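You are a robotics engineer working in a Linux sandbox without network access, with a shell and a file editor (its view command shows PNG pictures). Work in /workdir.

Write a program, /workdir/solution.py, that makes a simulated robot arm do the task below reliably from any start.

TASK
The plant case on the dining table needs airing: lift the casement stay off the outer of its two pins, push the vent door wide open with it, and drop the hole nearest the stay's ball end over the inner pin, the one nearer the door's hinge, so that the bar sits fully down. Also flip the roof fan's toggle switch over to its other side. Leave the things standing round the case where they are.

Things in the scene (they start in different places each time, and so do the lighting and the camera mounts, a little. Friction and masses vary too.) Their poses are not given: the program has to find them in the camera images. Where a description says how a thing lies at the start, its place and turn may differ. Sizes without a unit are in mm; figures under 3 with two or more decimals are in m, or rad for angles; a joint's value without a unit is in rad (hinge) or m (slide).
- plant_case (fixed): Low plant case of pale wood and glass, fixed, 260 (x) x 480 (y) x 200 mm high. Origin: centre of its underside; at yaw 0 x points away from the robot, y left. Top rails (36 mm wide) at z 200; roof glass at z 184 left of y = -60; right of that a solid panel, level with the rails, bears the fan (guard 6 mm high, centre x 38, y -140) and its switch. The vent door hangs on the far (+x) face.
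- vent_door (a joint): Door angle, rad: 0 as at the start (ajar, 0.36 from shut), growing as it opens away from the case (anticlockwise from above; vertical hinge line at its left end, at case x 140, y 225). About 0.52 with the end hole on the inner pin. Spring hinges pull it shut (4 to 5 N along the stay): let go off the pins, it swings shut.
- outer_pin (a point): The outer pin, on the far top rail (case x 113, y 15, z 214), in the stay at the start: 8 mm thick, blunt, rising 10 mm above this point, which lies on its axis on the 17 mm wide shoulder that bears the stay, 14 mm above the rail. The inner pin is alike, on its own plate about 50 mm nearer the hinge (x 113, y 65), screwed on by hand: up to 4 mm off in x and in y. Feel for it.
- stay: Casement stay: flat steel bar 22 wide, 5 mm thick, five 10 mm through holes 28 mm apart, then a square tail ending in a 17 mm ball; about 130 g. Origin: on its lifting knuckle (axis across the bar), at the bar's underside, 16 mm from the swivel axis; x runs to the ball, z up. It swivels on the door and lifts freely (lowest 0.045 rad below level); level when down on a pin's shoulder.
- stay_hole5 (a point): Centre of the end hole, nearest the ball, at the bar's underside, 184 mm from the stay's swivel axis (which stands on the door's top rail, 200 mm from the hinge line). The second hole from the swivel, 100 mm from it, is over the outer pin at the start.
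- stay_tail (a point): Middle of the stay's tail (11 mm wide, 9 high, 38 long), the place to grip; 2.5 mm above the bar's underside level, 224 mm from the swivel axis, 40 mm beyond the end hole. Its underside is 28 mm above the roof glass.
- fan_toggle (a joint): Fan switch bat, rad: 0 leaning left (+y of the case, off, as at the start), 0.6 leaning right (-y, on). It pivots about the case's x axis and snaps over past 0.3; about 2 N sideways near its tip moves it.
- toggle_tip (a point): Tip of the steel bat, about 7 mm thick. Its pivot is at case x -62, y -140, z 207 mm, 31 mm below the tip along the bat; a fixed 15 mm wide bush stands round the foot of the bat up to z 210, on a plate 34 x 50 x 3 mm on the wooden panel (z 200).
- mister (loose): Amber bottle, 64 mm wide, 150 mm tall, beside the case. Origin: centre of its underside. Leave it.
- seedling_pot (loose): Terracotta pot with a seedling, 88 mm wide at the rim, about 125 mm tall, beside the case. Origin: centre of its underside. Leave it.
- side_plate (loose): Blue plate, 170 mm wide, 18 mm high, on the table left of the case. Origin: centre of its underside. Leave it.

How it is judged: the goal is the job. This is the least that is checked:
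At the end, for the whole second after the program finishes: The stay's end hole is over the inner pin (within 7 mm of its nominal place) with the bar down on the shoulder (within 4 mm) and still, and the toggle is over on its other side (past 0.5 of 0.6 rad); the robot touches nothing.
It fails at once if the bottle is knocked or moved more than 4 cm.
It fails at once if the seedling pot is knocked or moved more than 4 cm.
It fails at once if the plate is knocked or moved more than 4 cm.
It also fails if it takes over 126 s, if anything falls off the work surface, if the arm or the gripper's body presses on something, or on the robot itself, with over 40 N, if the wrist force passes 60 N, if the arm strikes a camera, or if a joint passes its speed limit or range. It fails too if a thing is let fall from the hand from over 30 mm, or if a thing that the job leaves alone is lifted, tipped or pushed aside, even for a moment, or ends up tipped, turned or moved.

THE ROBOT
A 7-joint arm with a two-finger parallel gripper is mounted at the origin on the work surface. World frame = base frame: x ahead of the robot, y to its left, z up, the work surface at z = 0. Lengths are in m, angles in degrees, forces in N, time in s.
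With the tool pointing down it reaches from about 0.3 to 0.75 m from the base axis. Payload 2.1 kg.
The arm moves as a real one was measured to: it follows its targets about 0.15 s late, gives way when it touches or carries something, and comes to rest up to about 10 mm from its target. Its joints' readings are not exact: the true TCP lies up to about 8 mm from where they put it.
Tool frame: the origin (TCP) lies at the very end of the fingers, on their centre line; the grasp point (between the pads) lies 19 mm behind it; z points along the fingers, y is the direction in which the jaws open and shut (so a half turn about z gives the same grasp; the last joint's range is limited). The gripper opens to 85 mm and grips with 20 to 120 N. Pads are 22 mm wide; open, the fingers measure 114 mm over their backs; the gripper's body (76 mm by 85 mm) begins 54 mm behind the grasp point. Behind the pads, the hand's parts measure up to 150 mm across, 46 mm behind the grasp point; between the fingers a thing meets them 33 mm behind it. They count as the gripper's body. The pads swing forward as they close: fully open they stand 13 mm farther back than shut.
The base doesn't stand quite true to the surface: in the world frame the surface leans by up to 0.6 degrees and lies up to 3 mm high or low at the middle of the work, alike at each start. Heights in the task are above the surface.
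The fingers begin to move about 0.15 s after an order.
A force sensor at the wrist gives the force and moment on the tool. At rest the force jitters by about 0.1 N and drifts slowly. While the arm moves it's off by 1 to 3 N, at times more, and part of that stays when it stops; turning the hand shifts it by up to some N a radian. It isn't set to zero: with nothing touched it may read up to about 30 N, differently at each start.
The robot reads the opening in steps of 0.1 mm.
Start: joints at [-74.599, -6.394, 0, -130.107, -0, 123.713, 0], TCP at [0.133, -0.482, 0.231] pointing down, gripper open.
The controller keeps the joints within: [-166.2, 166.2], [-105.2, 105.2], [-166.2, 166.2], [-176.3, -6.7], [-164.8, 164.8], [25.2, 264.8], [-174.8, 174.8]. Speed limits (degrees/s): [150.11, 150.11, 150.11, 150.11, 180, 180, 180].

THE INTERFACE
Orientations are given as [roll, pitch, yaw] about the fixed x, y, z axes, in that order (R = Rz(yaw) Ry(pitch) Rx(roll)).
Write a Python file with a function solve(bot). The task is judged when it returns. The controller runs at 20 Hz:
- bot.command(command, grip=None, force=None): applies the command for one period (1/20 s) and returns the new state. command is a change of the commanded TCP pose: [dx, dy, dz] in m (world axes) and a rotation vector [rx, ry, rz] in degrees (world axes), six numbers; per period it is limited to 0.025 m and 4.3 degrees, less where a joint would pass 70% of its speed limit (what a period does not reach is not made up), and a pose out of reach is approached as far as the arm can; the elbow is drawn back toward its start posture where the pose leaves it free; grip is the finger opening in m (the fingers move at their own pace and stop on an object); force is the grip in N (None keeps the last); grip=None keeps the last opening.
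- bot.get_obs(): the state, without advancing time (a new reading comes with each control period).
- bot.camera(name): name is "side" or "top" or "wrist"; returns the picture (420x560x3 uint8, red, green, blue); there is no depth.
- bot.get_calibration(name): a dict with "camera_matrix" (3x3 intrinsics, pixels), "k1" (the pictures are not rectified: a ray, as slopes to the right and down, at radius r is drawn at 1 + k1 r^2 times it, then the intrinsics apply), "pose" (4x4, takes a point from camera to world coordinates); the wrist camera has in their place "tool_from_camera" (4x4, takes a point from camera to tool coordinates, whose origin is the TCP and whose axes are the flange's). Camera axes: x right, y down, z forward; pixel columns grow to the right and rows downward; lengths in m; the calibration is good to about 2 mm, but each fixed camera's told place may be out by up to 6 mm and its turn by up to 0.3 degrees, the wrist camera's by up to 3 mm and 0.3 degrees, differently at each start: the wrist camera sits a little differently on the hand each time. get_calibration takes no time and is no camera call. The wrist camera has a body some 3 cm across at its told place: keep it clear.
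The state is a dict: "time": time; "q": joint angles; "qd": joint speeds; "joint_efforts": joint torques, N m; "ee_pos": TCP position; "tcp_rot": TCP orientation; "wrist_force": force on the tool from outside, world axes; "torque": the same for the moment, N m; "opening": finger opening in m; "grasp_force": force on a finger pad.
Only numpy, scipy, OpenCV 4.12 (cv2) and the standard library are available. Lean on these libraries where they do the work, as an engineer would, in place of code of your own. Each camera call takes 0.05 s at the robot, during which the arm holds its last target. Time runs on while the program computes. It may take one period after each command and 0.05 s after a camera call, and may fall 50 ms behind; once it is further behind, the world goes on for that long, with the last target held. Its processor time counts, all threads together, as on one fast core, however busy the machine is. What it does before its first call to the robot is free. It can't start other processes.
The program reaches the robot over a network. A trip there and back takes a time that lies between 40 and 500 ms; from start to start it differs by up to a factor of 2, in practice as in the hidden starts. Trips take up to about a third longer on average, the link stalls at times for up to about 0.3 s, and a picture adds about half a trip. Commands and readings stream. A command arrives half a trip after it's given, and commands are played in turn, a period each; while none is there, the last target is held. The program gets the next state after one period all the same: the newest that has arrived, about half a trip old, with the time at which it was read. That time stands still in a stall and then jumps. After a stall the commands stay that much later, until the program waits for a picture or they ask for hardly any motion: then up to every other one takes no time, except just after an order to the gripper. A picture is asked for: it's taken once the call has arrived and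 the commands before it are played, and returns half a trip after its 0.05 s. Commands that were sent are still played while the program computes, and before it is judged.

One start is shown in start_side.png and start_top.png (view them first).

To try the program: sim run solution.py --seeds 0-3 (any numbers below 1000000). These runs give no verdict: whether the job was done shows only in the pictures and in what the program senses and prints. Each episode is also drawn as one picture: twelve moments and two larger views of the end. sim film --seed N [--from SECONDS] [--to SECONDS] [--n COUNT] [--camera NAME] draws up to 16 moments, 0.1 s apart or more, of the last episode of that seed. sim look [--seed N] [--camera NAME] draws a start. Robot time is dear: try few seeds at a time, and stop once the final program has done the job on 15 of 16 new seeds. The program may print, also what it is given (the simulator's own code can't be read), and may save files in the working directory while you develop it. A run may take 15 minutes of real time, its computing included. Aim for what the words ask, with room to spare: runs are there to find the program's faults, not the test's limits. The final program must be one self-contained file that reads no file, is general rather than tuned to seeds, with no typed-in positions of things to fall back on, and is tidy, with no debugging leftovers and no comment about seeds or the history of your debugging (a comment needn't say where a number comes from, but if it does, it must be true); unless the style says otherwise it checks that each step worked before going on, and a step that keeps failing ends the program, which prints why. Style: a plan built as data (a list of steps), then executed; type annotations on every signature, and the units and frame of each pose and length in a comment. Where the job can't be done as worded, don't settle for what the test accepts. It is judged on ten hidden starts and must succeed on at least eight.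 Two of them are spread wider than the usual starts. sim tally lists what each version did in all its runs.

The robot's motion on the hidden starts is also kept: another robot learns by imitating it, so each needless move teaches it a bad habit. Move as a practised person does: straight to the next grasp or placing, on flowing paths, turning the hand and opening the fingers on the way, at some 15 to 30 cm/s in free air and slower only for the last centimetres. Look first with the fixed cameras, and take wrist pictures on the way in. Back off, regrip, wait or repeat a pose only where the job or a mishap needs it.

View /workdir/start_side.png

View /workdir/start_top.png

```bash
cd /workdir; ls -la; sim --help; sim run --help; sim film --help; sim look --help; nproc; python3 -c "import matplotlib; print(1)"
```

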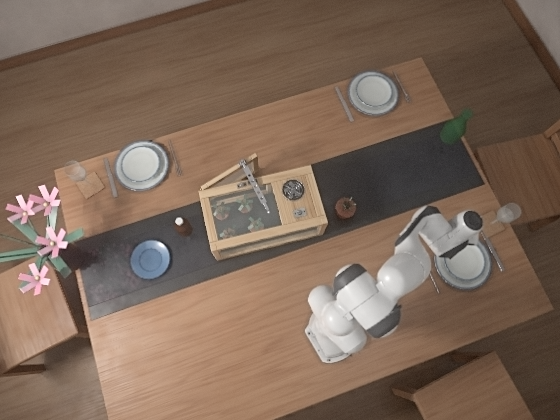

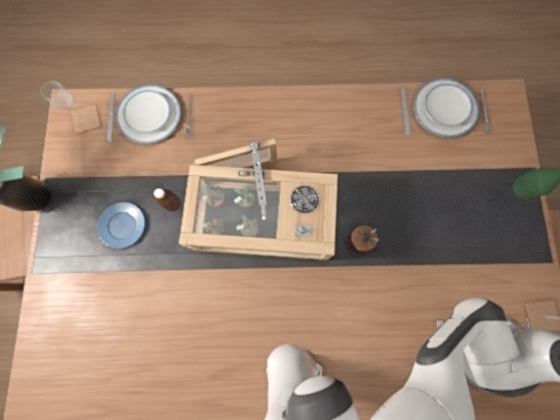

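```text
total 600
drwxr-xr-x  3 agent agent   4096 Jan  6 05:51 .
drwxr-xr-x 23 root  root    4096 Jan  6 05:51 ..
drwxr-xr-x  2 agent agent   4096 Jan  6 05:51 pics
-rw-r--r--  1 agent agent 317620 Jan  1  1970 start_side.png
-rw-r--r--  1 agent agent 281897 Jan  1  1970 start_top.png
usage: sim [-h] {run,look,film,tally} ...

positional arguments:
  {run,look,film,tally}

options:
  -h, --help            show this help message and exit
usage: sim run [-h] [--seeds SEEDS] [--film] program

positional arguments:
  program

options:
  -h, --help     show this help message and exit
  --seeds SEEDS
  --film
usage: sim film [-h] [--seed SEED] [--from START] [--to STOP] [--n N]
                [--camera CAMERA]

options:
  -h, --help       show this help message and exit
  --seed SEED
  --from START
  --to STOP
  --n N
  --camera CAMERA
usage: sim look [-h] [--seed SEED] [--camera CAMERA]

options:
  -h, --help       show this help message and exit
  --seed SEED
  --camera CAMERA
4
Traceback (most recent call last):
  File "<string>", line 1, in <module>
    import matplotlib; print(1)
    ^^^^^^^^^^^^^^^^^
ModuleNotFoundError: No module named 'matplotlib'
```

```bash
cd /workdir; mkdir -p d; cat > probe0.py <<'E'
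import numpy as np, cv2, pickle, time
def solve(bot):
    o=bot.get_obs(); print(o)
    D={n:(bot.camera(n),bot.get_calibration(n)) for n in ("side","top","wrist")}
    for n in D: print(n,D[n][1])
    print(bot.get_obs()['time'])
    pickle.dump(D,open('d/s_%d.pkl'%(time.time()*1000),'wb'))
E
sim run probe0.py --seeds 0-1; ls d pics; sim look --seed 2 --camera top; sim tally
```

```text
seed 0: ran (2.93 s)
  peaks (forces smoothed over 0.04 s; joint_speed as a share of its limit): {'wrist_N': 0.05, 'joint_speed': 0.0}
  printed:
    {'time': 0.0, 'q': array([-7.46005036e+01, -6.43776295e+00,  3.15613978e-03, -1.30161826e+02,
           -6.76573065e-06,  1.23702874e+02,  2.65137832e-03]), 'qd': array([-0.09672411, -0.03405496, -0.06666749,  0.01469074,  0.04944806,
            0.1550572 , -0.004127  ]), 'joint_efforts': array([-1.63108264e-01, -2.68371795e+01, -2.48947988e-01,  2.28914807e+01,
            6.56744147e-01,  2.41730357e+00, -1.23919421e-02]), 'ee_pos': array([ 0.13270112, -0.48168437,  0.23124765]), 'tcp_rot': array([ 1.79999640e+02,  2.11889822e-02, -7.46000152e+01]), 'wrist_force': array([  3.76388222,   7.31843508, -12.26375294]), 'torque': array([ 0.240278  , -0.00814442,  0.06684598]), 'grasp_force': 0.0, 'opening': 0.085386}
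    side {'camera_matrix': array([[445.74028433,   0.        , 274.4787065 ],
           [  0.        , 445.74028433, 206.28044108],
           [  0.        ,   0.        ,   1.        ]]), 'k1': -0.03403725680923323, 'pose': array([[-0.3535564 , -0.88520604,  0.30233779, -0.04672714],
           [-0.93540342,  0.33309789, -0.11860113,  0.24596169],
           [ 0.00427836, -0.32473999, -0.94579365,  1.91298225],
           [ 0.        ,  0.        ,  0.        ,  1.        ]])}
    top {'camera_matrix': array([[345.50603399,   0.        , 284.28993307],
           [  0.        , 345.50603399, 210.57818338],
           [  0.        ,   0.        ,   1.        ]]), 'k1': 0.029295893583764707, 'pose': array([[-2.47729447e-02, -9.74449087e-01,  2.23238165e-01,
             2.64816460e-01],
           [-9.99693100e-01,  2.41292039e-02, -5.61132195e-03,
             2.82318686e-02],
           [ 8.13883487e-05, -2.23308662e-01, -9.74747780e-01,
             1.26954183e+00],
           [ 0.00000000e+00,  0.00000000e+00,  0.00000000e+00,
             1.00000000e+00]])}
    wrist {'camera_matrix': array([[361.74046024,   0.        , 278.18452965],
           [  0.        , 361.74046024, 213.39637035],
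           [  0.        ,   0.        ,   1.        ]]), 'k1': -0.01457889433986964, 'tool_from_camera': array([[-6.69703369e-04,  9.53108507e-01,  3.02628032e-01,
            -7.63027864e-02],
           [-9.99999747e-01, -7.11141790e-04,  2.67393938e-05,
            -1.17036958e-02],
           [ 2.40696984e-04, -3.02627937e-01,  9.53108742e-01,
            -1.42117139e-01],
           [ 0.00000000e+00,  0.00000000e+00,  0.00000000e+00,
             1.00000000e+00]])}
    1.4667
seed 1: ran (2.38 s)
  peaks (forces smoothed over 0.04 s; joint_speed as a share of its limit): {'wrist_N': 0.05, 'joint_speed': 0.0}
  printed:
    {'time': 0.0, 'q': array([-7.45988038e+01, -6.43620514e+00,  7.85581279e-04, -1.30163518e+02,
            4.73414245e-04,  1.23707370e+02, -7.08452050e-04]), 'qd': array([-0.0828252 ,  0.00124331,  0.11467083,  0.09691603,  0.06137898,
            0.08291098,  0.02310351]), 'joint_efforts': array([-1.60652484e-01, -2.68189062e+01, -2.40163330e-01,  2.29132330e+01,
            6.73021801e-01,  2.42432181e+00, -1.26780534e-02]), 'ee_pos': array([ 0.13269933, -0.4816918 ,  0.23122758]), 'tcp_rot': array([-1.79999694e+02,  1.99426538e-02, -7.45975775e+01]), 'wrist_force': array([ 1.11311328, -6.91680617, -3.16075375]), 'torque': array([ 0.01913817, -0.01478411,  0.02163522]), 'grasp_force': 0.0, 'opening': 0.085386}
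    side {'camera_matrix': array([[445.74028433,   0.        , 274.4787065 ],
           [  0.        , 445.74028433, 206.28044108],
           [  0.        ,   0.        ,   1.        ]]), 'k1': -0.03403725680923323, 'pose': array([[-0.39064134, -0.87025191,  0.30010156, -0.04725214],
           [-0.92051977,  0.37160444, -0.12063784,  0.26032694],
           [-0.00653376, -0.32337555, -0.94624815,  1.92736133],
           [ 0.        ,  0.        ,  0.        ,  1.        ]])}
    top {'camera_matrix': array([[345.50603399,   0.        , 284.28993307],
           [  0.        , 345.50603399, 210.57818338],
           [  0.        ,   0.        ,   1.        ]]), 'k1': 0.029295893583764707, 'pose': array([[-0.03918289, -0.97219443,  0.23087374,  0.24717676],
           [-0.99920375,  0.03986061, -0.00173008,  0.0388574 ],
           [-0.00752079, -0.2307577 , -0.97298218,  1.29046256],
           [ 0.        ,  0.        ,  0.        ,  1.        ]])}
    wrist {'camera_matrix': array([[361.74046024,   0.        , 278.18452965],
           [  0.        , 361.74046024, 213.39637035],
           [  0.        ,   0.        ,   1.        ]]), 'k1': -0.01457889433986964, 'tool_from_camera': array([[-6.69703369e-04,  9.53108507e-01,  3.02628032e-01,
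            -7.63029399e-02],
           [-9.99999747e-01, -7.11141790e-04,  2.67393938e-05,
            -1.17020933e-02],
           [ 2.40696984e-04, -3.02627937e-01,  9.53108742e-01,
            -1.42116950e-01],
           [ 0.00000000e+00,  0.00000000e+00,  0.00000000e+00,
             1.00000000e+00]])}
    0.9833
2 run
d:
s_1799214751560.pkl
s_1799214753655.pkl

pics:
picture: /workdir/pics/look_1.png
version 1, probe0.py: 2 runs, on seeds 0-1; peak wrist force 0 N, highest fall 0 mm, largest shift of a thing to be left alone 0 mm
The program as it stands hasn't run.
```

```bash
cd /workdir; cat > v.py <<'E'
import pickle,glob,cv2,numpy as np
rows=[]
for f in sorted(glob.glob('d/s_*.pkl')):
    D=pickle.load(open(f,'rb'))
    a=cv2.resize(D['top'][0][100:300,140:400],None,fx=3,fy=3,interpolation=cv2.INTER_CUBIC)
    b=cv2.resize(D['side'][0][110:310,140:400],None,fx=3,fy=3,interpolation=cv2.INTER_CUBIC)
    c=cv2.resize(D['wrist'][0],(800,600))
    rows.append(np.hstack([a,b,c]))
cv2.imwrite('pics/a.png',np.vstack(rows)[:,:,::-1])
E
python3 v.py; ls pics
```

View /workdir/pics/a.png

View /workdir/pics/look_1.png

```text
a.png
look_1.png
```

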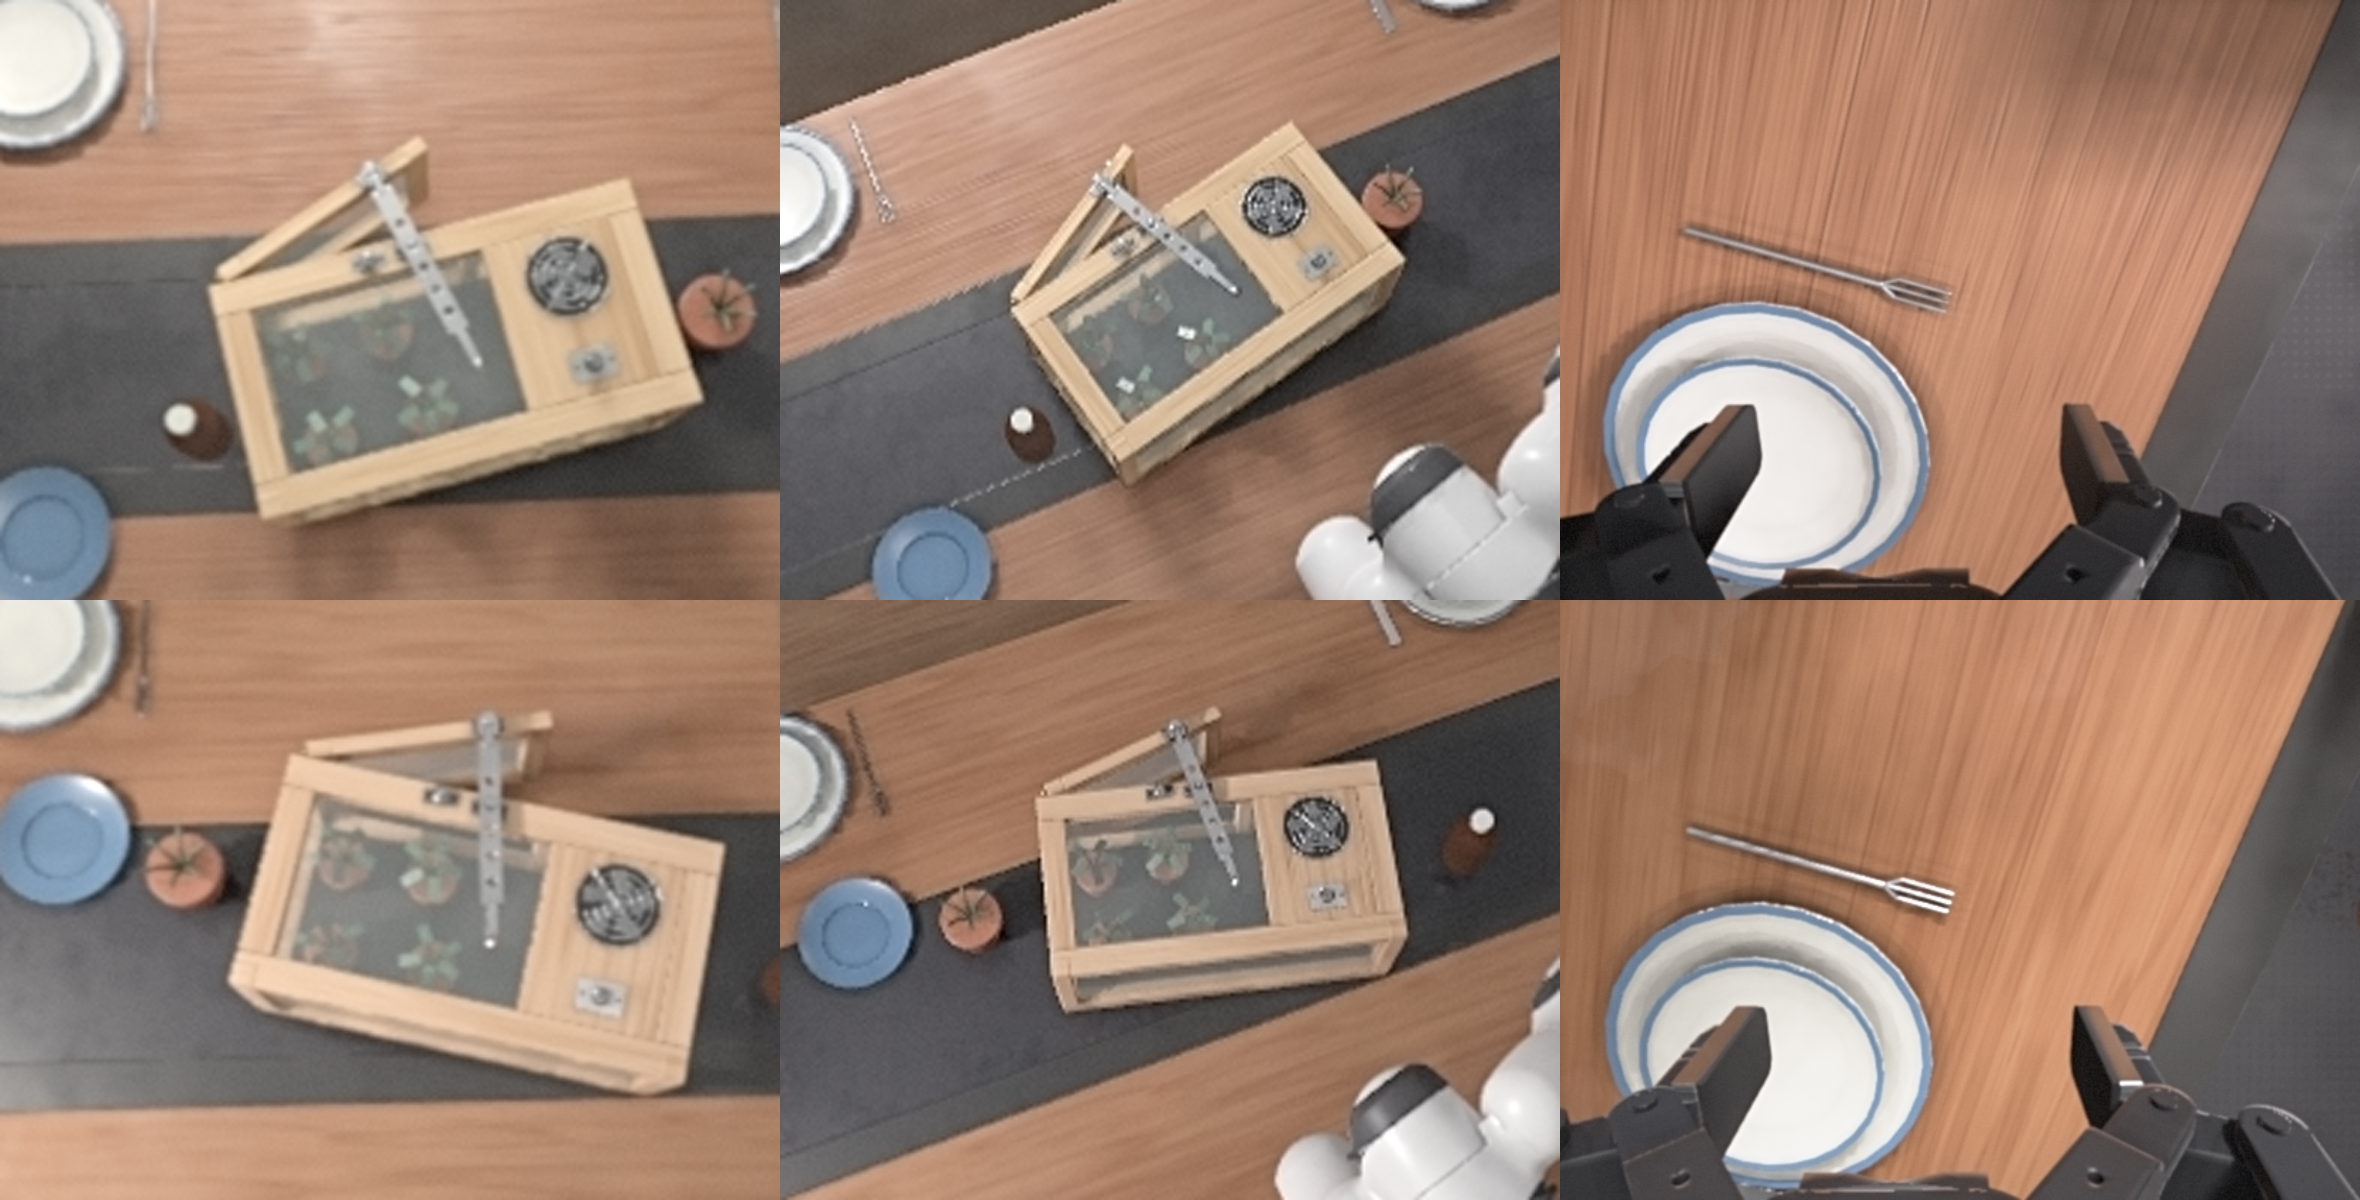

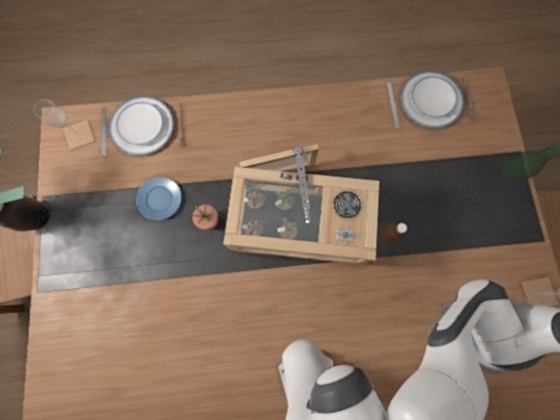

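```bash
cd /workdir; cat > lib.py <<'E'
import numpy as np, cv2, pickle, time
from scipy.spatial.transform import Rotation as Rot
def project(P,K,k1,T):
    c=(P-T[:3,3])@T[:3,:3]; s=c[...,:2]/c[...,2:]
    s=s*(1+k1*(s**2).sum(-1,keepdims=True))
    return s*[K[0,0],K[1,1]]+K[:2,2]
def plan_view(img,K,k1,T,F,xs,ys,z):
    X,Y=np.meshgrid(xs,ys,indexing='ij')
    P=np.stack([X,Y,np.full_like(X,z)],-1)@F[:3,:3].T+F[:3,3]
    uv=project(P,K,k1,T).astype(np.float32)
    return cv2.remap(img,uv[...,0],uv[...,1],cv2.INTER_CUBIC)
def frame(x,y,z,yaw):
    F=np.eye(4);F[:3,:3]=Rot.from_euler('z',yaw).as_matrix();F[:3,3]=x,y,z;return F
def woodness(img):
    f=img.astype(np.float32); return (f[...,0]+f[...,1])/2-0.6*f[...,2]
def tmpl(yaw,res):
    n=int(0.3/res); g=np.arange(-n,n+1)*res
    X,Y=np.meshgrid(g,g,indexing='ij'); c,s=np.cos(yaw),np.sin(yaw)
    x,y=c*X+s*Y,-s*X+c*Y
    def box(cx,cy,hx,hy): return np.clip(np.minimum(hx-abs(x-cx),hy-abs(y-cy))/res+.5,0,1)
    t=box(0,0,.13,.24)-box(0,.072,.094,.132)-np.clip((.042-np.hypot(x-.038,y+.14))/res+.5,0,1)-box(-.062,-.14,.017,.025)
    m=box(0,0,.13,.25)
    t=(t-(t*m).sum()/m.sum())*m
    return (t/np.linalg.norm(t)).astype(np.float32)
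def find_case(shots):
    res=.004
    xs=np.arange(0.0,1.15,res);ys=np.arange(-.7,.7,res)
    W=np.mean([woodness(plan_view(i,c['camera_matrix'],c['k1'],c['pose'],np.eye(4),xs,ys,.2)) for i,c in shots],0)
    best=[]
    for yaw in np.radians(np.arange(-45,46,2.)):
        t=tmpl(yaw,res); r=cv2.matchTemplate(W,t,cv2.TM_CCORR); i,j=np.unravel_index(r.argmax(),r.shape);n=len(t)//2
        best.append((r[i,j],xs[i+n],ys[j+n],yaw))
    return max(best)
E
cat > v.py <<'E'
from lib import *
import glob
rows=[]
for f in sorted(glob.glob('d/s_*.pkl')):
    D=pickle.load(open(f,'rb'));t=time.time()
    b=find_case([D['top'],D['side']]);print(b,time.time()-t)
    F=frame(b[1],b[2],0,b[3]);r=[]
    for n in('top','side'):
        i,c=D[n];v=plan_view(i,c['camera_matrix'],c['k1'],c['pose'],F,np.arange(.3,-.2,-.001),np.arange(.3,-.3,-.001),.2)
        cv2.rectangle(v,(60,170),(540,430),(255,0,0));cv2.circle(v,(440,262),42,(255,0,0));r.append(v)
    rows.append(np.hstack(r))
cv2.imwrite('pics/a.png',np.vstack(rows)[:,:,::-1])
E
python3 v.py
```

View /workdir/pics/a.png

```text
(np.float32(2109.8748), np.float64(0.496), np.float64(0.012000000000000677), np.float64(0.22689280275926285)) 0.24873018264770508
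(np.float32(1868.3867), np.float64(0.52), np.float64(-0.023999999999999355), np.float64(-0.22689280275926285)) 0.21144652366638184
```

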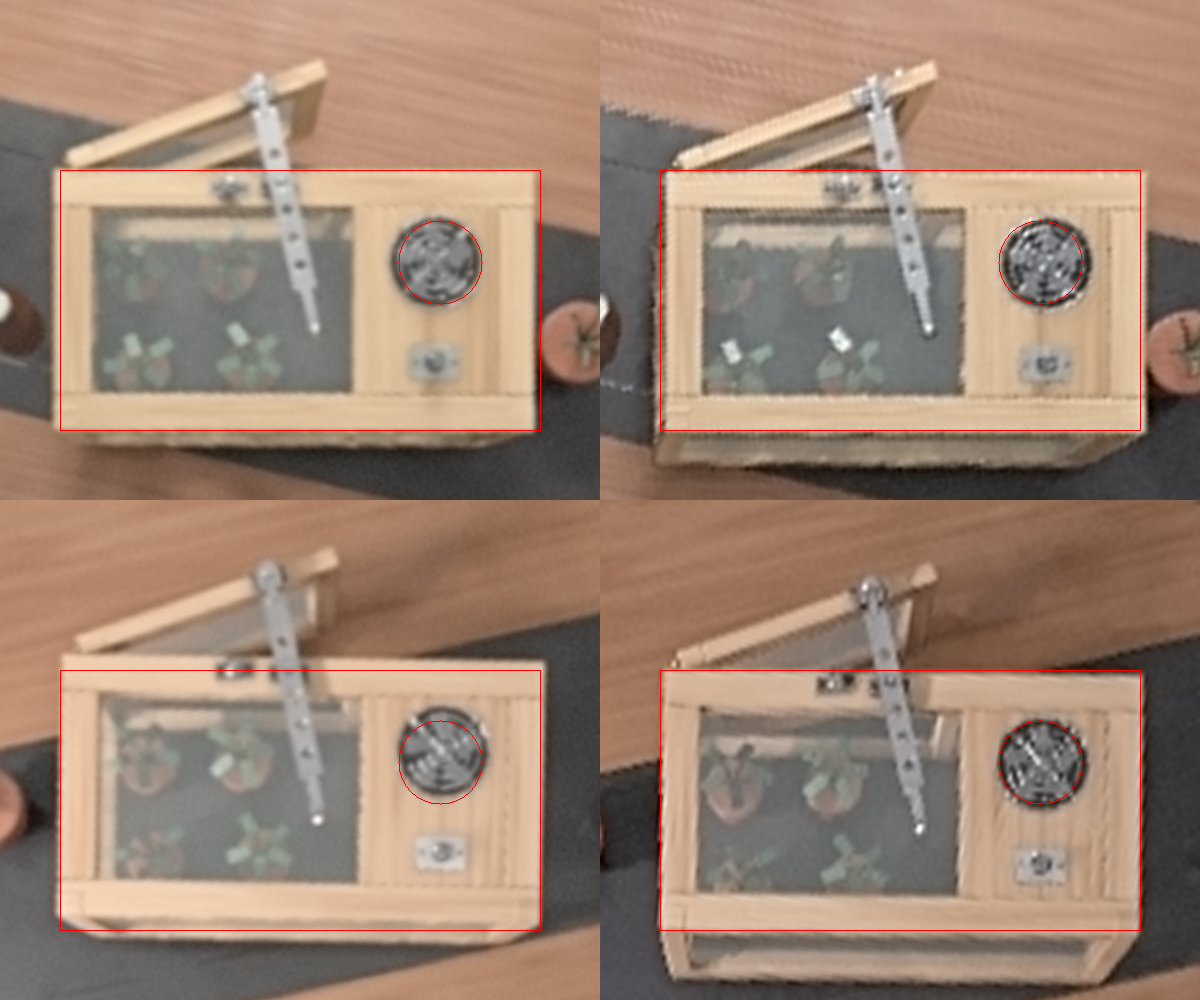

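```bash
cd /workdir; cp lib.py probe1.py; cat >> probe1.py <<'E'
def Rt(o): return Rot.from_euler('xyz',o['tcp_rot'],degrees=True)
def solve(bot):
    D={n:(bot.camera(n),bot.get_calibration(n)) for n in ("side","top")}
    b=find_case([D['top'],D['side']]);F=frame(b[1],b[2],0,b[3]);print(b)
    o=bot.get_obs();S={'p':o['ee_pos'].copy(),'R':Rt(o)};log=[];shots=[]
    def step(p,R,g=None):
        o=bot.command(np.r_[p-S['p'],np.degrees((R*S['R'].inv()).as_rotvec())],grip=g);S['p']=p;S['R']=R;log.append((p,R.as_rotvec(),o));return o
    def move(pc,yaw,pitch,T,g=None,lift=0):
        p1=F[:3,:3]@np.array(pc)+F[:3,3];R1=Rot.from_euler('xyz',[np.pi,np.radians(pitch),b[3]+np.radians(yaw)])
        p0,R0=S['p'],S['R'];n=int(T*20);rv=(R1*R0.inv()).as_rotvec()
        for i in range(1,n+1):
            t=i/n;s=t**3*(10-15*t+6*t*t)
            step(p0+(p1-p0)*s+[0,0,lift*4*s*(1-s)],Rot.from_rotvec(rv*s)*R0,g)
        for i in range(10):step(S['p'],S['R'])
        im=bot.camera('wrist');o=step(S['p'],S['R']);shots.append((im,o))
        print(round(o['time'],2),np.round((o['ee_pos']-S['p'])*1e3,1),np.round(np.degrees((Rt(o)*S['R'].inv()).as_rotvec()),2),o['wrist_force'].round(1),o['q'].round(0))
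    move([0.0,-.05,.36],13,0,3.2,lift=.06)
    move([0.03,0.0,.30],13,0,1)
    move([-.008,-.013,.27],13,-15,1)
    move([-.008,-.013,.25],13,0,1,.04)
    move([.074,.058,.25],10,0,1.5,.011)
    move([-.062,-.11,.28],0,0,1.5,.0)
    pickle.dump((D,F,bot.get_calibration('wrist'),shots,log),open('d/h_%d.pkl'%(time.time()*1000),'wb'))
E
sim run probe1.py --seeds 2-4
cat > v.py <<'E'
from lib import *
import glob
for k,f in enumerate(sorted(glob.glob('d/h_*.pkl'))):
    D,F,c,shots,log=pickle.load(open(f,'rb'))
    im=[cv2.resize(s[0],None,fx=1.4,fy=1.4,interpolation=cv2.INTER_CUBIC) for s in shots]
    cv2.imwrite('pics/h%d.png'%k,np.vstack([np.hstack(im[:3]),np.hstack(im[3:])])[:,:,::-1])
E
python3 v.py
```

View /workdir/pics/h0.png

View /workdir/pics/h1.png

```text
seed 2: ran (18.84 s, 0.09 s of it while the program computed)
  peaks (forces smoothed over 0.04 s; joint_speed as a share of its limit): {'wrist_N': 1.15, 'joint_speed': 0.32}
  printed:
    (np.float32(2022.8062), np.float64(0.508), np.float64(-0.02799999999999936), np.float64(-0.19198621771937624))
    5.41 [-5.2  2.8 -0.9] [ 0.71  0.29 -0.59] [ -0.5  -2.  -10.4] [ -25.  -11.   15. -116.    4.  104.  -13.]
    7.58 [-5.2  2.4 -1.4] [1.05 0.87 0.65] [ -0.5  -2.  -10.5] [ -16.   -3.   11. -116.    2.  112.   -7.]
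    9.68 [-1.7 -2.6 -2.7] [-0.53  1.69 -0.45] [ -0.4  -2.2 -10.4] [ -11.  -18.    5. -141.    4.  136.  -10.]
    11.87 [ 1.5  1.8 -1.8] [ 0.77 -1.14  0.61] [ -0.4  -2.1 -10.4] [  -9.   -8.    4. -130.    2.  123.   -8.]
    14.47 [-0.   2.2 -1. ] [ 1.04 -1.05  0.67] [ -0.5  -2.  -10.5] [  -3.    7.    4. -111.    1.  119.    1.]
    17.19 [ 5.2  1.7 -2.2] [ 0.64 -0.16 -0.77] [ -0.2  -2.2 -10.5] [ -11.  -18.   -5. -135.   -1.  117.   -3.]
seed 3: ran (17.38 s, 0.07 s of it while the program computed)
  peaks (forces smoothed over 0.04 s; joint_speed as a share of its limit): {'wrist_N': 1.14, 'joint_speed': 0.26}
  printed:
    (np.float32(2161.5903), np.float64(0.496), np.float64(-0.15599999999999947), np.float64(0.05235987755982989))
    4.92 [ 0.   2.8 -1.3] [ 0.4  -0.99 -0.86] [ 2.6 -0.   0.1] [ -35.   -5.   12. -110.    2.  105.  -39.]
    6.93 [-3.2  3.6 -0. ] [1.37 0.72 0.67] [ 2.8 -0.   0.3] [ -26.   -1.   10. -114.    1.  111.  -34.]
    8.9 [-1.9 -2.2 -3. ] [-0.07  1.88 -0.23] [ 2.8 -0.1 -0.1] [ -24.  -13.    1. -135.   12.  131.  -46.]
    10.92 [ 1.8  1.4 -1.5] [ 0.6  -1.39  0.59] [ 2.6 -0.1  0.1] [ -22.   -5.    3. -126.    2.  122.  -37.]
    13.38 [ 0.5  2.3 -0.9] [ 0.82 -1.29  0.65] [ 2.6 -0.2  0.1] [ -15.    4.    5. -115.    1.  120.  -24.]
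    15.87 [ 7.9 -0.9 -3. ] [ 0.39 -0.68 -0.83] [3.1 0.1 0.1] [ -25.   -5.   -6. -122.    0.  117.  -33.]
seed 4: ran (18.13 s, 0.1 s of it while the program computed)
  peaks (forces smoothed over 0.04 s; joint_speed as a share of its limit): {'wrist_N': 1.2, 'joint_speed': 0.34}
  printed:
    (np.float32(1818.4727), np.float64(0.5760000000000001), np.float64(0.00400000000000067), np.float64(-0.19198621771937624))
    5.29 [ 0.4  2.  -1.5] [ 0.53 -1.18 -0.91] [-7.2 -1.  -2.5] [ -22.   -0.   18. -104.    1.  105.   -6.]
    7.34 [-5.5  1.  -1.2] [0.67 0.67 0.62] [-7.  -0.9 -2.5] [ -11.    8.   12. -102.   -1.  109.   -2.]
    9.41 [-0.9 -2.9 -3. ] [-0.71  1.57 -0.48] [-7.3 -1.  -2.4] [  -8.   -7.    7. -129.    1.  136.   -3.]
    11.47 [ 0.8  2.2 -1.4] [ 0.92 -1.07  0.12] [-7.2 -1.  -2.5] [  -5.    3.    4. -117.    1.  121.   -3.]
    13.98 [-0.7  1.8 -0.7] [ 1.07 -0.93  0.74] [-7.3 -1.  -2.5] [  1.  19.   3. -94.  -0. 114.   4.]
    16.52 [-0.7  2.4 -1.5] [ 0.73  1.41 -0.77] [-7.5 -1.2 -2.5] [  -6.   -8.   -5. -124.   -0.  115.    2.]
seed 2 drawn, picture: /workdir/pics/film_5_2.png
seed 3 drawn, picture: /workdir/pics/film_5_3.png
seed 4 drawn, picture: /workdir/pics/film_5_4.png
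3 run
```

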